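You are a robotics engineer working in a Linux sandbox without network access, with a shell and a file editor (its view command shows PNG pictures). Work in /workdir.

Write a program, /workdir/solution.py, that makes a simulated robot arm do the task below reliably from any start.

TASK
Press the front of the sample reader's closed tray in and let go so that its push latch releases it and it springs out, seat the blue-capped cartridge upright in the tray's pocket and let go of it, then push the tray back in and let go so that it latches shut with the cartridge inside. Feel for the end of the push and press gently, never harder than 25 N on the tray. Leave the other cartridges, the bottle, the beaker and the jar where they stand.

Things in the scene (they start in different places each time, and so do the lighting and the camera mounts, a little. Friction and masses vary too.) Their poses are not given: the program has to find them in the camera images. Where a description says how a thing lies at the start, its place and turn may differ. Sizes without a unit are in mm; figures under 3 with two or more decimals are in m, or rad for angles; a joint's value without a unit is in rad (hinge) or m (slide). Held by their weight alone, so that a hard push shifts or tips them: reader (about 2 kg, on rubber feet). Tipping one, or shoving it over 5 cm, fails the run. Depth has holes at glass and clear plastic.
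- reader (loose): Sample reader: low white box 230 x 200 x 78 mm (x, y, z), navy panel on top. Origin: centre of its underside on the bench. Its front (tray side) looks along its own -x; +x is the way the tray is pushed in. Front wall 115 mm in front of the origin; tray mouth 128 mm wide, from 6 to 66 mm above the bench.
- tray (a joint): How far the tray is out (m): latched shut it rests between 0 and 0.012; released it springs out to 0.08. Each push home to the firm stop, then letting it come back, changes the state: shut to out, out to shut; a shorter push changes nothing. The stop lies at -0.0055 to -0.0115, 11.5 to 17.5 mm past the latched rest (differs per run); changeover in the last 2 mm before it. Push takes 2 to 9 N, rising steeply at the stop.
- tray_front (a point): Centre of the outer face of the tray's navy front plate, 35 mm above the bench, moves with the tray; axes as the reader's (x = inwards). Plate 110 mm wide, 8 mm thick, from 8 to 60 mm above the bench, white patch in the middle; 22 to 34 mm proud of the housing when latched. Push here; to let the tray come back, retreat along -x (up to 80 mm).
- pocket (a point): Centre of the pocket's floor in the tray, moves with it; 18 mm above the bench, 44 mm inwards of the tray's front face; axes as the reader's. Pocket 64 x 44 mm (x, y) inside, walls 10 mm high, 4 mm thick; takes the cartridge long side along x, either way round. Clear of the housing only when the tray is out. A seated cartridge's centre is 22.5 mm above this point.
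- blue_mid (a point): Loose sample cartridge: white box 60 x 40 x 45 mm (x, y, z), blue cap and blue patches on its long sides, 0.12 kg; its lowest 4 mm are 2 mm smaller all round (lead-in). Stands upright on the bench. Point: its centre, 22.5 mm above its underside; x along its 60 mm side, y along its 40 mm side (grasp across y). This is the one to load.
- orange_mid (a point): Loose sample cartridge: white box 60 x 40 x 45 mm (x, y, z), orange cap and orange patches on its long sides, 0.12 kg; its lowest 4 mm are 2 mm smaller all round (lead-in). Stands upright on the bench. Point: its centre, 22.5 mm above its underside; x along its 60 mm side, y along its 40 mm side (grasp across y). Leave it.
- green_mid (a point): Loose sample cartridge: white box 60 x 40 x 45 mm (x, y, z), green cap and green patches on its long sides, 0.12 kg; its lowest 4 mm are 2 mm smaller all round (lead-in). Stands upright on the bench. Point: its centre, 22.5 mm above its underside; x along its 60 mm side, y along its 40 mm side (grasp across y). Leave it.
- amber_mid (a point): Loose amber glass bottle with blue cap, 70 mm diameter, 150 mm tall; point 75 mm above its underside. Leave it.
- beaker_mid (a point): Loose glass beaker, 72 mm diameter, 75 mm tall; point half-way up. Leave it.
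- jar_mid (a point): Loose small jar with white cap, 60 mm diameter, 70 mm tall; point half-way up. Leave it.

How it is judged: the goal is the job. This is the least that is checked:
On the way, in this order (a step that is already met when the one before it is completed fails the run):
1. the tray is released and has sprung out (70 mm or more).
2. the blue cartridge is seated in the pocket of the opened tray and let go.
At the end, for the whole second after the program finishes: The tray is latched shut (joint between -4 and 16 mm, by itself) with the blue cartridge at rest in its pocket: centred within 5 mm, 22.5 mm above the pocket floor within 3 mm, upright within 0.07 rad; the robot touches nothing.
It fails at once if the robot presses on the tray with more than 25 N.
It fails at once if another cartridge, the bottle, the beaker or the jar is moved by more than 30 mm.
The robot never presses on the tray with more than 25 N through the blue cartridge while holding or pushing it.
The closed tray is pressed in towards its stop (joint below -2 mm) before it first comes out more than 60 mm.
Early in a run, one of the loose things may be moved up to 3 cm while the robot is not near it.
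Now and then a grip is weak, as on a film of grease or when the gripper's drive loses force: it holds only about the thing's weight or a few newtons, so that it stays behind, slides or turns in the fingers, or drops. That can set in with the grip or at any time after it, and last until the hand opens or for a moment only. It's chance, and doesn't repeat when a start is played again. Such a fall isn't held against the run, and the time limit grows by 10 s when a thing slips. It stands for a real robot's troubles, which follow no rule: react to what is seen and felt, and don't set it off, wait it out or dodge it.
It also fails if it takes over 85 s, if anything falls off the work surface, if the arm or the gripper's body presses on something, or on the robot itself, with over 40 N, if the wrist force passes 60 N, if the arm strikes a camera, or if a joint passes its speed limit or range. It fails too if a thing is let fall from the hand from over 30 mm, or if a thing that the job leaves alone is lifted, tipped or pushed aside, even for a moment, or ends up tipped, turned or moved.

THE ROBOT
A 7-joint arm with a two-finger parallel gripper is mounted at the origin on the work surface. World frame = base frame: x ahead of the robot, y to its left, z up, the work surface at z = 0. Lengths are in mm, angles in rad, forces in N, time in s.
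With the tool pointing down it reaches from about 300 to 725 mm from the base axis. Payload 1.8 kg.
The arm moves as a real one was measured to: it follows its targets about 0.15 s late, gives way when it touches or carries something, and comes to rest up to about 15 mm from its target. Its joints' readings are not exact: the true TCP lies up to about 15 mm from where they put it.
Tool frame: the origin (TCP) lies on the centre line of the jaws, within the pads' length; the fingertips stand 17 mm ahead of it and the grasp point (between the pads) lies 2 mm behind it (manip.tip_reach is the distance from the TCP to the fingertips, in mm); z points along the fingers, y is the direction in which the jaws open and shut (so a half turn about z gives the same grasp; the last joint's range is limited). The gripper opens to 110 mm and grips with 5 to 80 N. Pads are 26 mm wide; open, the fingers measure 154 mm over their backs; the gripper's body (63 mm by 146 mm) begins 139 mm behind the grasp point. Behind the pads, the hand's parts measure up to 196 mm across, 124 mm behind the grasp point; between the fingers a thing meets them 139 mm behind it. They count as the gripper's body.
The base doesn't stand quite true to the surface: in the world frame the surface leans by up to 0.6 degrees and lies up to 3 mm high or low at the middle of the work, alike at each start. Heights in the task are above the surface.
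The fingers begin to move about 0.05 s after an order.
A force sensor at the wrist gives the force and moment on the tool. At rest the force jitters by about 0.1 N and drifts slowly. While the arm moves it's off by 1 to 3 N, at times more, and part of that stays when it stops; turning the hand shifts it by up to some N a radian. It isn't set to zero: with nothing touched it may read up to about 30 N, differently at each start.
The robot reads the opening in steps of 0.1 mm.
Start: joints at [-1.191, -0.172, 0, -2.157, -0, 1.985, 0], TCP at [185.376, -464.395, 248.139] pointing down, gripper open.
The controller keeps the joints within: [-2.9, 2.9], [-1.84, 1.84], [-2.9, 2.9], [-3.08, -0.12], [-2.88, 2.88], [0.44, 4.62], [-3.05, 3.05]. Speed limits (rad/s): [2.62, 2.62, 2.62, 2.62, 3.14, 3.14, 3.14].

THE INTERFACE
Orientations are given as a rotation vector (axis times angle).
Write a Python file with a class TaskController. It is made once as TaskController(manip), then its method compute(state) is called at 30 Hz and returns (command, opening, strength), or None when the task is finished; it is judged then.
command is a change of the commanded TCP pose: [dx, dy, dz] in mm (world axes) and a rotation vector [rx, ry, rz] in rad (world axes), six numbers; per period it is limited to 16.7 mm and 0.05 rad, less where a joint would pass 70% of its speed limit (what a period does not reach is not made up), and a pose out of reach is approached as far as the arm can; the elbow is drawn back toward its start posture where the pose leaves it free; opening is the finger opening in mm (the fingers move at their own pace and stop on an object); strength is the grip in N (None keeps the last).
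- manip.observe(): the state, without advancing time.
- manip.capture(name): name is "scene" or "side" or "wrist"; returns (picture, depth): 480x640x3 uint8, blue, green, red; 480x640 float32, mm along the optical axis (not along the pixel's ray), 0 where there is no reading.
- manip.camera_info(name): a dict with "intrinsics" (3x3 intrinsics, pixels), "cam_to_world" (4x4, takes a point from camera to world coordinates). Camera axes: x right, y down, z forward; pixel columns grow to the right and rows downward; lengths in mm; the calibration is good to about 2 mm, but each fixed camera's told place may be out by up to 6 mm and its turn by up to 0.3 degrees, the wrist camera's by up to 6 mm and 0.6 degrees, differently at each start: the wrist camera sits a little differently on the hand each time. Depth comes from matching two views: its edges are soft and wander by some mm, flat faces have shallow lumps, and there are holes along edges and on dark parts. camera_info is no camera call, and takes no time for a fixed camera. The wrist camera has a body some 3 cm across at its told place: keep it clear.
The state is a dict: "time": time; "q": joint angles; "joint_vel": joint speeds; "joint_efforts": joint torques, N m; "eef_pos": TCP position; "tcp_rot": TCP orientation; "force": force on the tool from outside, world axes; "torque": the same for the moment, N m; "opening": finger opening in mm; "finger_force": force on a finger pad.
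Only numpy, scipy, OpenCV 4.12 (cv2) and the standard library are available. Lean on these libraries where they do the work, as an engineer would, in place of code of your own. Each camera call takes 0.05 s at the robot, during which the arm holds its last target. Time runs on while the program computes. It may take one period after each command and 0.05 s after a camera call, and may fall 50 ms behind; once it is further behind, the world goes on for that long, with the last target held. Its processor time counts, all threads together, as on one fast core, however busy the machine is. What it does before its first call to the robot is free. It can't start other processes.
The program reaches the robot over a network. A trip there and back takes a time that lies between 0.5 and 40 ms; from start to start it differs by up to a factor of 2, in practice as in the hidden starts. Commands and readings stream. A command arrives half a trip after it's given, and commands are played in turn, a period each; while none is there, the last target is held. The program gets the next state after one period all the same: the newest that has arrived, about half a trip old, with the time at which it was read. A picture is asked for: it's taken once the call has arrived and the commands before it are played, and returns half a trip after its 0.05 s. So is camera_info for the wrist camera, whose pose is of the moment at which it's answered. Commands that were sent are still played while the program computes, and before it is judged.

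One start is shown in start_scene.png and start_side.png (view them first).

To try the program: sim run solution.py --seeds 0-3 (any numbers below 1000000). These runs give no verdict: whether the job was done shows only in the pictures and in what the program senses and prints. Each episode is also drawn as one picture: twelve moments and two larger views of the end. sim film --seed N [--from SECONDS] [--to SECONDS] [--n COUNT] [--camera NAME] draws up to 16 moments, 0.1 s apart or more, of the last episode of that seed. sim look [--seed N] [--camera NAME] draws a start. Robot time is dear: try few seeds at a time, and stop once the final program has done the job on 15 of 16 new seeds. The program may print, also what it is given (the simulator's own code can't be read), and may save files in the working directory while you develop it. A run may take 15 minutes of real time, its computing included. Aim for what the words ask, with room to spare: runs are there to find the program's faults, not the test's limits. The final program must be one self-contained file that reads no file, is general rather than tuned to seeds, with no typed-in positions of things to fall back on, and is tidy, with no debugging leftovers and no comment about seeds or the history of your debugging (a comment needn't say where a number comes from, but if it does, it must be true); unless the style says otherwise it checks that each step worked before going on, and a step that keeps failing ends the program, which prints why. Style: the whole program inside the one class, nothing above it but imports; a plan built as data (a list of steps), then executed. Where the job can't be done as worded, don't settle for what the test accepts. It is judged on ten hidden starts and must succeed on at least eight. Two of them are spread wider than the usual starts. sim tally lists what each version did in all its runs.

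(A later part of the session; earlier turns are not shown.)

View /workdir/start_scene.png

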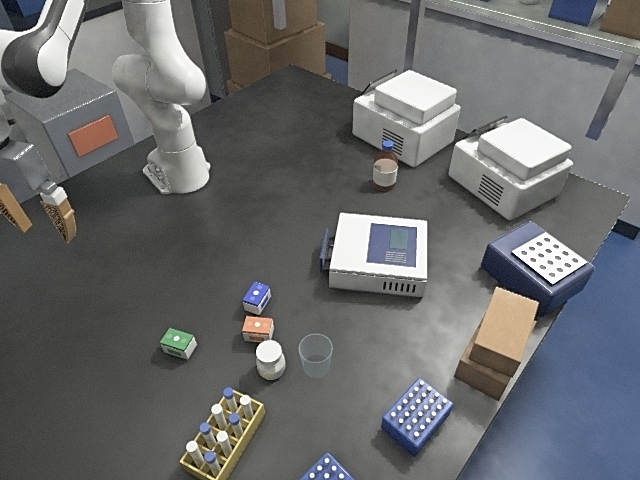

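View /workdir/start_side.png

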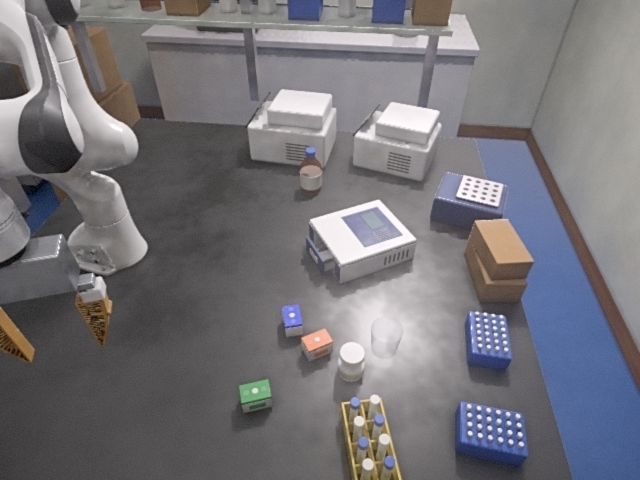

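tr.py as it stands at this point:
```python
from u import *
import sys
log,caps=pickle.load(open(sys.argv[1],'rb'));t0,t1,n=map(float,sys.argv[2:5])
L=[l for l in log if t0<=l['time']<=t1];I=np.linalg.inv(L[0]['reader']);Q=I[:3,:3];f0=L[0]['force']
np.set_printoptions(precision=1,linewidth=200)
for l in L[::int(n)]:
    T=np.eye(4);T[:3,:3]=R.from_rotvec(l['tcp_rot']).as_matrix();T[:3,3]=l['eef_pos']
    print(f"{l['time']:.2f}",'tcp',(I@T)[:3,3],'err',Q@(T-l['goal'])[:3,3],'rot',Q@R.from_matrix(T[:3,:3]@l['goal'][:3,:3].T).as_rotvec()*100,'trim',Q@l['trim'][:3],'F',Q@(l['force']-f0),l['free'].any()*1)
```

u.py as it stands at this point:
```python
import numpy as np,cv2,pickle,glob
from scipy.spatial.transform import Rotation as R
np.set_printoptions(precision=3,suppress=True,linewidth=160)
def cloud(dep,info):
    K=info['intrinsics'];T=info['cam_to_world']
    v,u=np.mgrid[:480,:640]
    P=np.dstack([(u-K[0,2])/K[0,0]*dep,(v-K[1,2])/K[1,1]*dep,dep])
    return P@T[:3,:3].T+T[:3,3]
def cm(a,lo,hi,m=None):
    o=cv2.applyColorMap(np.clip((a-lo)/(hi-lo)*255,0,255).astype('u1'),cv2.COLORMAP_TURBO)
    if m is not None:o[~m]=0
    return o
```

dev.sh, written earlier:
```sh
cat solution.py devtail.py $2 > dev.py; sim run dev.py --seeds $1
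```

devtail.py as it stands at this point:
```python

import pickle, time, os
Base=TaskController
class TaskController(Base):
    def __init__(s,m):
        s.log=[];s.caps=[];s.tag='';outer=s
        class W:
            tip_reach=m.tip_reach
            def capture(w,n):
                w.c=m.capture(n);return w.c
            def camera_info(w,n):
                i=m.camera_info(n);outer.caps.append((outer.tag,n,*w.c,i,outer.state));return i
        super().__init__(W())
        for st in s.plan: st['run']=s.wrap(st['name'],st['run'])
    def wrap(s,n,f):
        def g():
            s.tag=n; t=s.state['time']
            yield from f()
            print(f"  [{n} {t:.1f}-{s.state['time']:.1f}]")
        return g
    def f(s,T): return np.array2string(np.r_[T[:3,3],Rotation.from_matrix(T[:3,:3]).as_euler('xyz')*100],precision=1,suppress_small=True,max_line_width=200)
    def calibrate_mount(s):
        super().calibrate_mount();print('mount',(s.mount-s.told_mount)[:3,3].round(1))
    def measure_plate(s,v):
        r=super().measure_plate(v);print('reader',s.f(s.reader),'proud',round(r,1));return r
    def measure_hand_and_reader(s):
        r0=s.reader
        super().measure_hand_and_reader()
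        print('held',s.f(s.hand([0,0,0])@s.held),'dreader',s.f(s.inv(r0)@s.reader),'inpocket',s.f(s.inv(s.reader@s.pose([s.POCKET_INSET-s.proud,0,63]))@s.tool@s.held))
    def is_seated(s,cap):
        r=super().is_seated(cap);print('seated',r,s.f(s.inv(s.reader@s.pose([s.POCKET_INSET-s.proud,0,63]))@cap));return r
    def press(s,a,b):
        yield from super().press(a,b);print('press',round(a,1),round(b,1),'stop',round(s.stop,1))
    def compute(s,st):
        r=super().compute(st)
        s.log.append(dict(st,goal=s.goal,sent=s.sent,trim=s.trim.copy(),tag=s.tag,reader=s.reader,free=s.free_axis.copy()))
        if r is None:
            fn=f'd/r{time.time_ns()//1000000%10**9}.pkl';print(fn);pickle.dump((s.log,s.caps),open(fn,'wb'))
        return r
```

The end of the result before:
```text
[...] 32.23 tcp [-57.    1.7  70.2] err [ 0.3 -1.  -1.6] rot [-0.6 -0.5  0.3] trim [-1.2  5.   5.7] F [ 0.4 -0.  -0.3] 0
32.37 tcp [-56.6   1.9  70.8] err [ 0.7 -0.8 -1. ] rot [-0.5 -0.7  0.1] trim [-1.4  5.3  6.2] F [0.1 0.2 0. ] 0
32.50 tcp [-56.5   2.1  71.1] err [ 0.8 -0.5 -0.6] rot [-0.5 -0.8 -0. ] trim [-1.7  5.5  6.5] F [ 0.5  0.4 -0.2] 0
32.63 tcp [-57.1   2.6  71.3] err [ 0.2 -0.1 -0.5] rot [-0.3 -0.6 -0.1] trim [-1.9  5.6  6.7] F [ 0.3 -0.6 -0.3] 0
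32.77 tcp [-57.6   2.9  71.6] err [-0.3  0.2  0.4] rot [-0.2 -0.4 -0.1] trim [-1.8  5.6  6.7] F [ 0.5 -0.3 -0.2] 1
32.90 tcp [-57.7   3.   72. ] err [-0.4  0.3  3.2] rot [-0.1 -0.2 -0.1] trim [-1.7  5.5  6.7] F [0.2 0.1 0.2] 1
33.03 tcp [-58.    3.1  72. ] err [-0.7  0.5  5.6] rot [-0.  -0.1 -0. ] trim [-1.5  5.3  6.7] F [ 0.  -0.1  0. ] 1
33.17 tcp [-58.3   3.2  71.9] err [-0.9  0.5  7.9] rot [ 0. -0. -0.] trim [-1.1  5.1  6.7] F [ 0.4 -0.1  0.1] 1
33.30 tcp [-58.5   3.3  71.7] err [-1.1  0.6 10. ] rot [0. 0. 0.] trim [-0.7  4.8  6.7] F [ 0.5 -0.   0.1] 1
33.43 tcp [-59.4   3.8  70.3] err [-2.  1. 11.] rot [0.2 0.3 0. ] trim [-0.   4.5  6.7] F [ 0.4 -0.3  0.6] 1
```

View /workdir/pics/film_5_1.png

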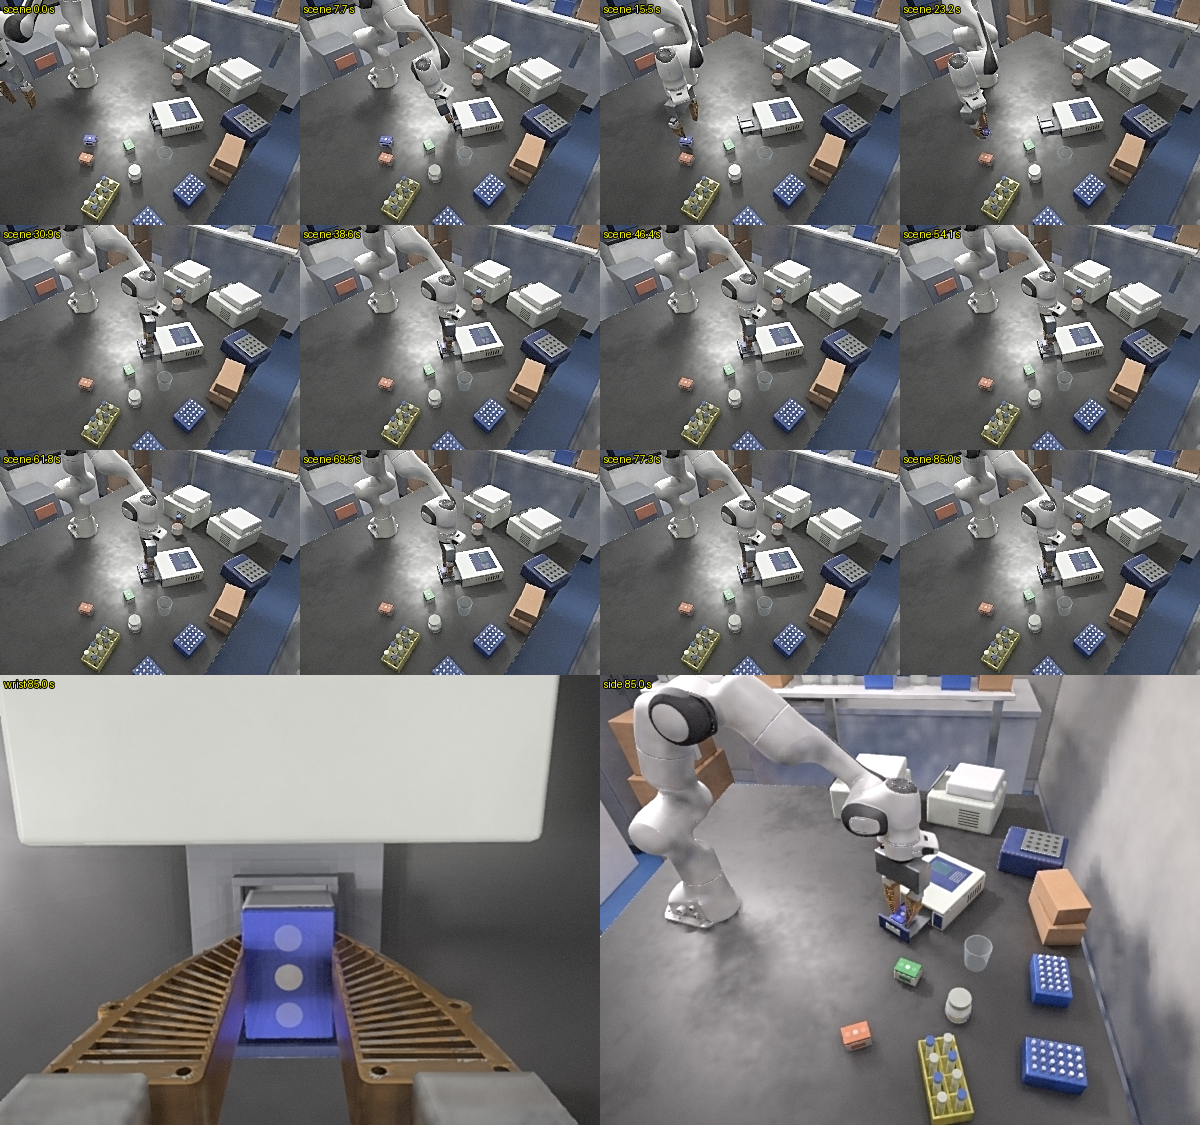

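```bash
cd /workdir; python3 tr.py d/r213446737.pkl 42.3 48.3 4 | cut -c1-33,110-; cat > p2.py <<'E'
Dev=TaskController
class TaskController(Dev):
    def __init__(s,m):
        super().__init__(m); s.plan=s.plan[:2]+[dict(name='x',run=s.x,retry='x',tries=1)]; s.frozen=False
    def servo(s):
        if not s.frozen: return super().servo()
        c=s.gap(s.shifted(s.goal,s.trim),s.sent); s.sent=s.shifted(s.sent,c); return c
    def x(s):
        yield from s.wait(.5)
        s.frozen=True; g0=s.goal; r0=s.measure_reader(s.view('wrist'));q0=s.state['q'];t0=s.tool
        np.set_printoptions(precision=1,suppress=True,linewidth=200)
        for ax,seq in ((1,[2]*6+[-2]*10+[2]*8+[-8,4]),(2,[-3]*5+[3]*5),(0,[2]*4+[-2]*6)):
            for d in seq:
                v=np.zeros(3);v[ax]=d
                for i in range(4):
                    s.goal=s.pose(v/4)@s.goal; yield
                yield from s.wait(.25)
                w=s.view('wrist'); r=s.measure_reader(w)
                e=r0[:3,3]-r[:3,3]; rd=(w.tool-t0)[:3,3]
                print('cmd',(s.goal-g0)[:3,3],'read',rd,'true-read',e,'drot',s.gap(r0,r)[3:]*1000,'dq',(s.state['q']-q0)*1000,'tau',s.state['joint_efforts'][[0,2]])
E
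sh dev.sh 1 p2.py
```

```text
42.32 tcp [-126.9   -7.3   47.1]  0
42.45 tcp [-128.1   -6.8   46.4]  -0. ] 0
42.58 tcp [-129.4   -4.7   45. ]   0.3] 0
42.72 tcp [-130.5   -2.9   44.1] . ] 0
42.85 tcp [-131.3   -2.2   43.6] .2] 0
42.98 tcp [-131.5   -1.7   44.1] .2] 0
43.12 tcp [-131.1   -1.1   45.7]   0.3] 0
43.25 tcp [-131.    -0.5   47.1] .2] 1
43.38 tcp [-130.4    0.4   48.1] .2] 1
43.52 tcp [-127.6    2.7   49. ] 0.7 -0.2] 1
43.65 tcp [-122.1    3.8   52. ] 6 0. ] 1
43.78 tcp [-117.6    4.4   54.2] 0.2  0.3] 1
43.92 tcp [-115.2    3.9   53.2] 0.6  1.7] 1
44.05 tcp [-109.7    3.6   52.4] 0.4  2.2] 1
44.18 tcp [-103.8    3.    50.7] 1.3  2.2] 1
44.32 tcp [-98.3   2.2  48.6] err.1] 1
44.45 tcp [-92.8   1.5  47.1] err.8] 1
44.58 tcp [-87.    1.2  46.6] err.5] 1
44.72 tcp [-81.4   1.2  46.6] err  1.8] 1
44.85 tcp [-76.2   1.2  46.6] err  2.3] 1
44.98 tcp [-70.8   1.2  46.6] err  2. ] 1
45.12 tcp [-65.5   1.1  46.6] err  2.5] 1
45.25 tcp [-60.2   1.1  46.6] err  2.5] 1
45.38 tcp [-55.2   1.   46.7] err  2.3] 1
45.52 tcp [-49.2   0.9  46.8] err  1.7] 1
45.65 tcp [-43.1   0.9  46.8] err.5] 1
45.78 tcp [-37.9   0.8  46.7] err.4] 1
45.92 tcp [-34.1   0.7  46.7] err.2] 1
46.05 tcp [-31.1   0.7  46.8] err. ] 1
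46.18 tcp [-29.3   0.6  46.7] err.3] 1
46.32 tcp [-28.4   0.6  46.7] err.9] 1
46.45 tcp [-27.6   0.6  46.8] err.8] 1
46.58 tcp [-27.2   0.6  46.7] err.6] 1
46.72 tcp [-27.1   0.6  46.8] err.6] 1
46.85 tcp [-26.3   0.3  47. ] err.9] 1
46.98 tcp [-24.7  -0.3  46.8] err  1.6] 1
47.12 tcp [-23.3  -0.7  46.8] err  1.3] 1
47.25 tcp [-22.2  -0.9  46.9] err  1.1] 1
47.38 tcp [-21.3  -1.   46.9] err  1. ] 1
47.52 tcp [-20.2  -1.   46.9] err  0.4] 1
47.65 tcp [-19.  -1.  47.] err [-.5] 1
47.78 tcp [-17.8  -0.9  47. ] err.1] 1
47.92 tcp [-17.6  -0.9  46.5] err.5] 1
48.05 tcp [-26.1  -2.5  43. ] err.8] 0
48.18 tcp [-30.3  -2.8  42.4] err.8] 0
seed 1: stopped at 26.48 s: the program stopped with an error, or used up its computing time (26.48 s)
  peaks (forces smoothed over 0.04 s; joint_speed as a share of its limit): {'wrist_N': 1.24, 'joint_speed': 0.2}
  printed:
    Traceback (most recent call last):
      File "/workdir/dev.py", line 631, in compute
        fn=f'd/r{time.time_ns()//1000000%10**9}.pkl';print(fn);pickle.dump((s.log,s.caps),open(fn,'wb'))
                                                               ~~~~~~~~~~~^^^^^^^^^^^^^^^^^^^^^^^^^^^^^^
    OSError: [Errno 27] File too large
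    mount [2.8 3.7 2.6]
      [survey 0.0-0.1]
    reader [632.3   6.7   6.6  -3.    0.5  97.5] proud 32.9
      [find tray 0.1-3.3]
    cmd [0. 2. 0.] read [-0.   0.6 -0.4] true-read [-0.2 -0.  -0.1] drot [-0.4  0.5  0.3] dq [ 34.5  -0.  -31.3   1.6   0.   -1.9  -0. ] tau [0.6 0.9]
    cmd [0. 4. 0.] read [ 0.2  1.7 -0.6] true-read [-0.2 -0.3 -0.2] drot [-1.2  0.7  1. ] dq [ 64.4  -0.  -58.7   2.4   1.1  -1.9   0. ] tau [0.6 0.7]
    cmd [0. 6. 0.] read [ 0.4  3.8 -0.8] true-read [-0.3 -0.5 -0.3] drot [-1.7  0.9  0.4] dq [ 90.6  -0.  -82.5   3.1   7.   -1.9   0. ] tau [0.6 0.4]
    cmd [0. 8. 0.] read [ 0.5  5.7 -1. ] true-read [-0.3 -0.7 -0.4] drot [-1.9  1.1  0.6] dq [ 113.4    0.  -102.8    3.5   12.4   -1.9    0. ] tau [0.6 0.3]
    cmd [ 0. 10.  0.] read [ 0.6  7.7 -1.1] true-read [-0.3 -0.7 -0.5] drot [-1.7  0.9 -0.1] dq [ 133.4   -0.  -120.2    3.9   17.    -1.9   -0. ] tau [0.7 0.3]
    cmd [ 0. 12.  0.] read [ 0.7  9.7 -1.2] true-read [-0.4 -0.9 -0.5] drot [-2.1  1.2  0.3] dq [ 151.    -0.  -135.     4.1   21.    -1.9    0. ] tau [0.5 0.2]
    cmd [ 0. 10.  0.] read [ 0.7  6.8 -1.2] true-read [-0.3 -1.  -0.5] drot [-2.2  1.  -0.4] dq [ 161.5   -0.  -150.8    4.5   23.4   -1.9   -0. ] tau [1.3 0.6]
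    cmd [0. 8. 0.] read [ 0.7  4.7 -1.2] true-read [-0.4 -1.1 -0.5] drot [-2.4  1.1  0.4] dq [ 170.7    0.  -163.8    4.8   25.6   -1.9    0. ] tau [1.3 0.6]
    cmd [0. 6. 0.] read [ 0.6  2.6 -1.2] true-read [-0.4 -1.  -0.5] drot [-2.3  1.  -0.3] dq [ 178.1   -0.  -174.8    5.1   27.4   -1.9    0. ] tau [1.4 0.4]
    cmd [0. 4. 0.] read [ 0.6  0.6 -1.2] true-read [-0.3 -0.9 -0.5] drot [-2.5  0.9  0.2] dq [ 184.     0.  -184.2    5.3   29.4   -1.9   -2.8] tau [1.3 0.3]
    cmd [0. 2. 0.] read [ 0.6 -1.5 -1.1] true-read [-0.3 -0.8 -0.5] drot [-2.4  1.2 -0. ] dq [ 188.4    0.  -192.5    5.5   31.5   -1.9   -7.3] tau [1.4 0.3]
    cmd [0. 0. 0.] read [ 0.5 -3.5 -1.1] true-read [-0.3 -0.8 -0.5] drot [-2.1  1.  -0.8] dq [ 191.9   -0.  -199.6    5.7   33.2   -1.9  -11.8] tau [1.4 0.2]
    cmd [ 0. -2.  0.] read [ 0.5 -5.4 -1. ] true-read [-0.3 -0.8 -0.5] drot [-2.4  1.   0.1] dq [ 194.6   -0.  -205.7    5.9   34.7   -1.9  -16.2] tau [1.4 0.2]
    cmd [ 0. -4.  0.] read [ 0.4 -7.4 -1. ] true-read [-0.3 -0.6 -0.4] drot [-2.4  0.9 -0.8] dq [ 196.4    0.  -211.1    6.1   35.9   -1.9  -20.4] tau [1.3 0.1]
    cmd [ 0. -6.  0.] read [ 0.3 -9.4 -0.9] true-read [-0.2 -0.6 -0.4] drot [-1.9  0.7  0.7] dq [ 197.5   -0.  -215.7    6.3   37.    -1.9  -24.4] tau [1.3 0.1]
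    cmd [ 0. -8.  0.] read [  0.3 -11.3  -0.8] true-read [-0.2 -0.6 -0.4] drot [-2.5  0.9 -0.9] dq [ 198.2   -0.  -219.8    6.5   37.9   -1.9  -28.3] tau [1.2 0.1]
    cmd [ 0. -6.  0.] read [ 0.5 -8.6 -0.8] true-read [-0.3 -0.5 -0.4] drot [-2.1  1.   0. ] dq [ 202.5   -0.  -219.9    6.5   39.1   -1.9  -28.5] tau [ 0.7 -0.4]
    cmd [ 0. -4.  0.] read [ 0.6 -6.6 -0.8] true-read [-0.2 -0.6 -0.5] drot [-2.3  0.9  0.1] dq [ 206.2   -0.  -220.4    6.6   39.9   -1.9  -28.6] tau [ 0.6 -0.5]
    cmd [ 0. -2.  0.] read [ 0.7 -4.6 -0.9] true-read [-0.2 -0.7 -0.5] drot [-2.3  0.8  0.4] dq [ 209.9   -0.  -220.9    6.5   40.7   -2.   -28.6] tau [ 0.7 -0.4]
    cmd [0. 0. 0.] read [ 0.8 -2.5 -0.9] true-read [-0.3 -0.7 -0.5] drot [-2.4  1.1 -0.4] dq [ 213.6    0.  -221.5    6.5   41.4   -2.1  -28.6] tau [ 0.8 -0.4]
    cmd [0. 2. 0.] read [ 0.9 -0.5 -0.9] true-read [-0.3 -0.8 -0.5] drot [-2.2  0.8 -0.6] dq [ 217.2   -0.  -222.     6.5   42.2   -2.2  -28.6] tau [ 0.7 -0.4]
    cmd [0. 4. 0.] read [ 0.9  1.5 -0.9] true-read [-0.3 -0.9 -0.6] drot [-2.8  1.1 -0.2] dq [ 220.9    0.  -222.5    6.6   42.9   -2.4  -28.5] tau [ 0.7 -0.5]
    cmd [0. 6. 0.] read [ 1.   3.5 -0.9] true-read [-0.3 -0.9 -0.6] drot [-2.4  1.  -0.7] dq [ 224.5   -0.  -223.     6.5   43.7   -2.5  -28.6] tau [ 0.7 -0.4]
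    cmd [0. 8. 0.] read [ 1.1  5.5 -0.9] true-read [-0.4 -1.  -0.6] drot [-2.6  1.2 -0.4] dq [ 228.    -0.  -223.3    6.5   44.4   -2.6  -28.6] tau [ 0.7 -0.5]
    cmd [0. 0. 0.] read [ 0.6 -3.6 -0.9] true-read [-0.3 -0.9 -0.5] drot [-2.5  1.   0.4] dq [ 228.2   -0.  -238.1    6.5   44.4   -2.6  -28.6] tau [1.  0.7]
    cmd [0. 4. 0.] read [ 0.8  0.8 -0.9] true-read [-0.3 -0.9 -0.6] drot [-2.6  1.1 -0.6] dq [ 235.4   -0.  -238.2    6.5   45.    -2.6  -28.6] tau [0.3 0.1]
    cmd [ 0.  4. -3.] read [ 0.8  0.8 -1. ] true-read [-0.3 -0.9 -0.6] drot [-2.6  1.  -1. ] dq [ 235.6   -0.  -238.2    6.5   45.    -2.7  -28.6] tau [0.6 0.3]
    cmd [ 0.  4. -6.] read [-0.9  0.9 -3.4] true-read [-0.2 -0.9 -0.5] drot [-2.7  0.9  0. ] dq [ 235.6    1.9 -238.2    4.    45.    -2.7  -28.6] tau [0.6 0.2]
    cmd [ 0.  4. -9.] read [-2.4  1.  -6.3] true-read [-0.1 -0.9 -0.4] drot [-2.6  0.7 -0.2] dq [ 235.6    5.9 -238.2    2.8   45.    -2.7  -28.6] tau [0.7 0.1]
    cmd [  0.   4. -12.] read [-3.6  1.  -9.1] true-read [-0.1 -1.  -0.4] drot [-2.8  0.8  0. ] dq [ 235.6   10.  -238.3    2.    45.    -2.7  -28.6] tau [0.6 0.1]
    cmd [  0.   4. -15.] read [ -4.9   1.1 -11.9] true-read [-0.1 -1.  -0.4] drot [-3.   1.  -0.5] dq [ 235.6   14.2 -238.2    1.2   45.    -2.7  -28.6] tau [0.6 0.2]
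    cmd [  0.   4. -12.] read [ -4.9   1.1 -11.9] true-read [-0.1 -1.1 -0.5] drot [-3.   1.1 -0.3] dq [ 235.6   14.6 -238.3    1.2   45.    -2.7  -28.5] tau [0.7 0.1]
    cmd [ 0.  4. -9.] read [-2.6  1.  -9.8] true-read [-0.2 -1.  -0.5] drot [-2.7  0.7 -0.5] dq [ 235.6   14.6 -238.2    5.9   45.    -2.7  -28.5] tau [0.7 0.1]
    cmd [ 0.  4. -6.] read [-0.4  0.9 -7.9] true-read [-0.2 -1.  -0.5] drot [-2.7  0.9 -0. ] dq [ 235.6   14.6 -238.2   10.2   45.1   -2.7  -28.6] tau [0.7 0.1]
    cmd [ 0.  4. -3.] read [ 1.7  0.8 -5.8] true-read [-0.3 -0.9 -0.5] drot [-2.5  1.1 -0. ] dq [ 235.6   13.9 -238.2   14.    45.1   -2.7  -28.5] tau [0.8 0.1]
    cmd [0. 4. 0.] read [ 3.   0.7 -2.7] true-read [-0.3 -0.9 -0.7] drot [-2.6  0.9 -0.3] dq [ 235.6   10.1 -238.2   15.6   45.1   -3.2  -28.5] tau [0.8 0. ]
    cmd [2. 4. 0.] read [ 3.7  0.7 -2. ] true-read [-0.4 -0.8 -0.5] drot [-2.4  1.2 -0.5] dq [ 235.6    9.6 -238.2   17.2   45.2   -4.   -28.5] tau [0.7 0.1]
    cmd [4. 4. 0.] read [ 4.7  0.7 -0.8] true-read [-0.3 -0.9 -0.5] drot [-2.6  0.8 -0.4] dq [ 235.6    9.6 -238.2   20.2   45.3   -5.5  -28.6] tau [0.9 0.1]
    cmd [6. 4. 0.] read [5.6 0.7 0.4] true-read [-0.4 -0.8 -0.5] drot [-2.6  0.9 -0.5] dq [ 235.6    9.6 -238.2   23.2   45.4   -7.2  -28.6] tau [0.9 0.1]
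    cmd [8. 4. 0.] read [6.5 0.6 1.6] true-read [-0.4 -0.8 -0.6] drot [-2.7  1.1 -0.4] dq [ 235.6    9.6 -238.2   26.2   45.5   -8.9  -28.6] tau [1.  0.2]
    cmd [6. 4. 0.] read [5.8 0.6 1.4] true-read [-0.4 -0.8 -0.5] drot [-2.4  0.9 -0. ] dq [ 235.6    9.6 -238.2   26.3   45.6  -11.2  -28.5] tau [0.9 0.2]
    cmd [4. 4. 0.] read [5.1 0.6 1.2] true-read [-0.4 -0.8 -0.6] drot [-2.7  1.2 -0.6] dq [ 235.6    9.6 -238.2   26.3   45.6  -13.1  -28.6] tau [1.  0.1]
    cmd [2. 4. 0.] read [4.4 0.7 0.8] true-read [-0.4 -0.8 -0.5] drot [-2.4  1.1 -0.2] dq [ 235.6    9.6 -238.2   25.6   45.6  -14.3  -28.6] tau [0.7 0.1]
    cmd [0. 4. 0.] read [ 3.   0.7 -0.4] true-read [-0.3 -0.8 -0.5] drot [-2.5  1.1  0. ] dq [ 235.6    9.6 -238.3   22.8   45.6  -14.3  -28.5] tau [ 0.8 -0.1]
    cmd [-2.  4.  0.] read [ 1.8  0.8 -1.5] true-read [-0.3 -0.9 -0.5] drot [-2.5  1.1  0.1] dq [ 235.6    9.6 -238.2   20.4   45.6  -14.3  -28.6] tau [0.8 0. ]
    cmd [-4.  4.  0.] read [ 0.5  0.9 -2.5] true-read [-0.3 -0.9 -0.6] drot [-2.5  1.  -0. ] dq [ 235.6    9.3 -238.2   17.7   45.6  -14.3  -28.6] tau [ 0.7 -0.1]
    Done: the tray is latched with the blue cartridge inside.
    d/r213582806.pkl
seed 1 drawn, picture: /workdir/pics/film_6_1.png
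1 run
```

```bash
cd /workdir; rm d/r2135*; python3 - <<'E'
s=open('devtail.py').read()
s=s[:s.index("        if r is None:")]+'''        if r is None or (st['time']>84 and not s.saved):
            s.saved=True;fn=f'd/r{time.time_ns()//1000000%10**9}';print(fn);pickle.dump((s.log,None),open(fn+'.pkl','wb'))
            for i in range(0,min(len(s.caps),s.KEEP),10): pickle.dump(s.caps[i:i+10],open(f'{fn}_{i//10}.cap','wb'))
        return r
    saved=False;KEEP=40
'''
open('devtail.py','w').write(s)
s=open('p2.py').read()
s=s.replace("s.wait(.5)","s.wait(9)").replace("((1,[2]*6+[-2]*10+[2]*8+[-8,4]),(2,[-3]*5+[3]*5),(0,[2]*4+[-2]*6))","((1,[3]*6+[-3]*10+[3]*8+[-30,30,-30,30]),)").replace("    def servo","    KEEP=0\n    def servo")
open('p2.py','w').write(s)
E
sh dev.sh 1 p2.py;  python3 - <<'E'
from u import *
log,caps=pickle.load(open('d/r213446737.pkl','rb'))
L=[l for l in log if 43.2<=l['time']<=48.2];I=np.linalg.inv(L[0]['reader']);f0=L[0]['force']
print(' '.join(f"{(I[:3,:3]@l['eef_pos']+I[:3,3])[0]:.1f}:{-(I[0,:3]@(l['force']-f0)):.1f}" for l in L))
E
```

```text
seed 1: ran (27.53 s, 0.05 s of it while the program computed)
  peaks (forces smoothed over 0.04 s; joint_speed as a share of its limit): {'wrist_N': 2.73, 'joint_speed': 0.2}
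  printed:
    mount [2.8 3.7 2.6]
      [survey 0.0-0.1]
    reader [632.3   6.7   6.6  -3.    0.5  97.5] proud 32.9
      [find tray 0.1-3.3]
    cmd [0. 3. 0.] read [ 0.2  3.6 -0. ] true-read [-0.  -0.  -0.1] drot [ 0.   0.3 -0.7] dq [ 6.3 -0.  -0.6 -0.   1.1 -0.  -0.1] tau [ 0.5 -0.7]
    cmd [0. 6. 0.] read [ 0.3  6.5 -0. ] true-read [-0.  -0.2 -0.1] drot [-0.3  0.4 -0.7] dq [11.6 -0.  -1.3 -0.   1.8 -0.  -0.1] tau [ 0.4 -0.5]
    cmd [0. 9. 0.] read [ 0.3  9.4 -0.1] true-read [-0.  -0.3 -0.1] drot [-0.   0.2 -0.4] dq [16.7 -0.  -1.7 -0.1  2.5 -0.  -0.1] tau [ 0.7 -0.4]
    cmd [ 0. 12.  0.] read [ 0.4 12.3 -0.1] true-read [-0.1 -0.4 -0.1] drot [-0.1  0.2 -0.3] dq [21.6  0.  -2.  -0.3  3.2  0.1 -0.1] tau [ 0.5 -0.3]
    cmd [ 0. 15.  0.] read [ 0.5 15.3 -0.2] true-read [-0.1 -0.4 -0.2] drot [-0.4  0.4 -0.9] dq [26.6 -0.  -2.1 -0.5  4.   0.2 -0.1] tau [ 0.6 -0.4]
    cmd [ 0. 18.  0.] read [ 0.5 18.3 -0.2] true-read [-0.1 -0.6 -0.2] drot [-0.4  0.4 -0.2] dq [31.4 -0.  -2.2 -0.6  4.7  0.4 -0.1] tau [ 0.6 -0.3]
    cmd [ 0. 15.  0.] read [ 0.5 14.9 -0.3] true-read [-0.1 -0.5 -0.2] drot [-0.4  0.4 -0.8] dq [31.6 -0.  -7.6 -0.6  4.7  0.5 -0.1] tau [0.9 0.1]
    cmd [ 0. 12.  0.] read [ 0.4 12.1 -0.3] true-read [-0.1 -0.4 -0.2] drot [-0.5  0.4 -0.7] dq [ 31.6   0.  -12.1  -0.6   4.7   0.5  -0.1] tau [ 0.6 -0. ]
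    cmd [0. 9. 0.] read [ 0.3  9.3 -0.3] true-read [-0.  -0.3 -0.1] drot [-0.4  0.2 -0.5] dq [ 31.6  -0.  -16.7  -0.6   4.7   0.6  -0.1] tau [ 0.6 -0. ]
    cmd [0. 6. 0.] read [ 0.2  6.5 -0.3] true-read [-0.1 -0.3 -0.1] drot [-0.5  0.2 -0.9] dq [ 31.6  -0.  -21.2  -0.6   4.7   0.7  -0.1] tau [ 0.  -0.1]
    cmd [0. 3. 0.] read [ 0.1  3.7 -0.3] true-read [-0.  -0.2 -0.1] drot [-0.5  0.2 -0.9] dq [ 31.6  -0.  -25.6  -0.6   4.7   0.8  -0.1] tau [-0.1 -0.1]
    cmd [0. 0. 0.] read [ 0.   1.  -0.3] true-read [ 0.  -0.1 -0.1] drot [-0.1 -0.1 -0.6] dq [ 31.6  -0.  -30.1  -0.6   4.7   0.9  -1.5] tau [-0.4 -0.1]
    cmd [ 0. -3.  0.] read [-0.1 -2.  -0.2] true-read [ 0.  -0.1 -0. ] drot [-0.1 -0.2 -0.3] dq [ 30.4  -0.  -33.8  -0.6   4.7   1.   -6.1] tau [-0.6 -0.1]
    cmd [ 0. -6.  0.] read [-0.3 -5.2 -0.2] true-read [0.1 0.1 0. ] drot [-0.1  0.1 -0.9] dq [ 26.7  -0.  -35.3  -0.6   4.7   1.1 -11.4] tau [-0.5 -0.1]
    cmd [ 0. -9.  0.] read [-0.4 -8.2 -0.2] true-read [0.1 0.2 0. ] drot [-0.1 -0.1 -1.1] dq [ 22.7  -0.  -36.3  -0.6   4.7   1.2 -16.5] tau [-0.6 -0. ]
    cmd [  0. -12.   0.] read [ -0.6 -11.2  -0.2] true-read [0.2 0.2 0.1] drot [-0.1 -0.2  0.1] dq [ 18.4  -0.  -37.2  -0.6   4.9   1.3 -21.8] tau [-0.5 -0.1]
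    cmd [ 0. -9.  0.] read [ -0.6 -10.6  -0.2] true-read [0.2 0.2 0.1] drot [ 0.2 -0.3  0.2] dq [ 18.2  -0.  -36.7  -0.6   6.    1.3 -22.1] tau [0.5 1.1]
    cmd [ 0. -6.  0.] read [-0.3 -7.2 -0.2] true-read [0.1 0.2 0.1] drot [ 0.2 -0.1 -0.2] dq [ 18.2  -0.  -31.3  -0.6   6.4   1.3 -22.2] tau [0.5 0.9]
    cmd [ 0. -3.  0.] read [-0.1 -4.3 -0.2] true-read [0.1 0.1 0. ] drot [ 0.2 -0.2 -0.2] dq [ 19.9  -0.  -28.5  -0.6   6.7   1.3 -22.2] tau [0.5 0.9]
    cmd [0. 0. 0.] read [ 0.  -1.3 -0.2] true-read [ 0.1 -0.1  0. ] drot [-0.3 -0.1  0.6] dq [ 23.    0.  -26.6  -0.6   7.1   1.3 -22.2] tau [0.5 1. ]
    cmd [0. 3. 0.] read [ 0.2  1.7 -0.2] true-read [ 0.  -0.1 -0. ] drot [-0.1  0.   0. ] dq [ 26.3  -0.  -25.   -0.6   7.5   1.3 -22.1] tau [0.5 0.9]
    cmd [0. 6. 0.] read [ 0.3  4.7 -0.2] true-read [ 0.  -0.2 -0.1] drot [-0.2  0.1 -0.7] dq [ 29.9  -0.  -23.8  -0.6   8.    1.4 -22.2] tau [0.6 0.8]
    cmd [0. 9. 0.] read [ 0.5  7.8 -0.2] true-read [-0.  -0.3 -0.1] drot [-0.3  0.3 -0.1] dq [ 33.8   0.  -22.6  -0.6   8.2   1.3 -19.5] tau [0.6 0.8]
    cmd [ 0. 12.  0.] read [ 0.6 10.9 -0.2] true-read [-0.1 -0.4 -0.1] drot [-0.1  0.2 -1. ] dq [ 37.9  -0.  -21.6  -0.6   8.2   1.4 -14.5] tau [0.6 0.8]
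    cmd [  0. -18.   0.] read [ -1.4 -23.4  -0.2] true-read [0.3 0.  0.2] drot [ 0.1 -0.3 -1.6] dq [  7.4  -0.  -47.1  -0.6   8.1   1.8 -41.9] tau [3.9 3.8]
    cmd [ 0. 12.  0.] read [ 0.9 18.4 -0.2] true-read [-0.1  0.4 -0.2] drot [-0.1  0.2  1.3] dq [ 43.5   0.  -15.5  -0.7  11.6   1.8  -7.6] tau [-4.  -3.1]
    cmd [  0. -18.   0.] read [ -1.4 -22.8  -0.2] true-read [ 0.4 -0.6  0.2] drot [ 0.3 -0.5 -2.4] dq [  5.8  -0.  -47.1  -0.8  11.5   2.1 -43. ] tau [3.9 4. ]
    cmd [ 0. 12.  0.] read [ 1.  18.4 -0.2] true-read [-0.1  0.4 -0.2] drot [-0.3  0.5  1. ] dq [ 42.9  -0.  -15.   -0.8  12.1   2.1  -8. ] tau [-3.7 -3.2]
    Done: the tray is latched with the blue cartridge inside.
    d/r213631861
seed 1 drawn, picture: /workdir/pics/film_7_1.png
1 run
-131.0:-0.0 -131.0:-0.0 -131.0:0.2 -131.0:0.4 -130.7:-0.1 -130.4:-0.0 -130.0:0.4 -129.4:0.2 -128.6:0.1 -127.6:0.3 -126.4:0.4 -125.0:0.1 -123.6:-0.3 -122.1:0.1 -120.6:0.3 -119.2:0.8 -118.0:3.2 -117.6:2.6 -117.2:2.9 -116.8:3.6 -116.1:3.6 -115.2:3.7 -114.0:4.0 -112.7:3.6 -111.2:4.2 -109.7:4.3 -108.1:4.1 -106.7:3.7 -105.2:3.6 -103.8:3.5 -102.4:3.6 -101.0:3.7 -99.6:3.5 -98.3:4.3 -96.9:5.0 -95.5:4.9 -94.2:4.7 -92.8:4.4 -91.3:4.2 -89.9:4.0 -88.5:4.8 -87.0:4.9 -85.6:5.0 -84.2:5.2 -82.8:5.2 -81.4:5.0 -80.1:5.8 -78.8:5.6 -77.5:5.6 -76.2:5.6 -74.8:5.5 -73.5:5.7 -72.2:5.7 -70.8:5.9 -69.5:6.3 -68.1:6.8 -66.8:7.1 -65.5:6.9 -64.2:7.6 -62.8:6.9 -61.5:7.5 -60.2:7.2 -59.0:7.4 -57.7:7.3 -56.4:7.9 -55.2:7.3 -53.7:7.0 -52.2:7.2 -50.7:7.5 -49.2:7.1 -47.7:7.6 -46.1:7.2 -44.6:7.1 -43.1:6.9 -41.7:7.4 -40.4:6.6 -39.2:7.0 -37.9:7.3 -36.9:7.1 -35.8:6.8 -34.9:7.4 -34.1:6.9 -33.3:6.9 -32.5:6.6 -31.8:6.1 -31.1:5.9 -30.4:7.1 -30.0:7.3 -29.6:7.0 -29.3:7.1 -29.0:6.8 -28.8:6.9 -28.6:7.0 -28.4:7.3 -28.2:7.4 -28.0:7.3 -27.8:7.4 -27.6:7.5 -27.4:7.8 -27.3:8.3 -27.2:8.2 -27.2:8.4 -27.2:8.7 -27.2:8.7 -27.1:9.0 -27.1:9.2 -27.0:9.2 -26.9:8.4 -26.6:8.1 -26.3:7.6 -25.9:7.4 -25.5:7.7 -25.1:7.9 -24.7:7.6 -24.3:8.0 -23.9:7.8 -23.6:7.9 -23.3:7.8 -23.0:7.8 -22.7:7.8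 -22.5:7.5 -22.2:7.7 -22.0:7.7 -21.7:7.9 -21.5:7.9 -21.3:7.8 -21.0:7.6 -20.7:7.7 -20.5:8.1 -20.2:7.9 -19.9:7.7 -19.6:8.0 -19.3:7.9 -19.0:8.0 -18.7:7.8 -18.4:7.7 -18.1:7.7 -17.8:7.6 -17.5:7.5 -17.2:7.5 -17.0:5.7 -17.6:3.0 -19.1:2.5 -21.3:3.2 -23.8:4.5 -26.1:4.4 -27.9:5.6 -29.1:5.9 -29.9:5.9 -30.3:5.1
```

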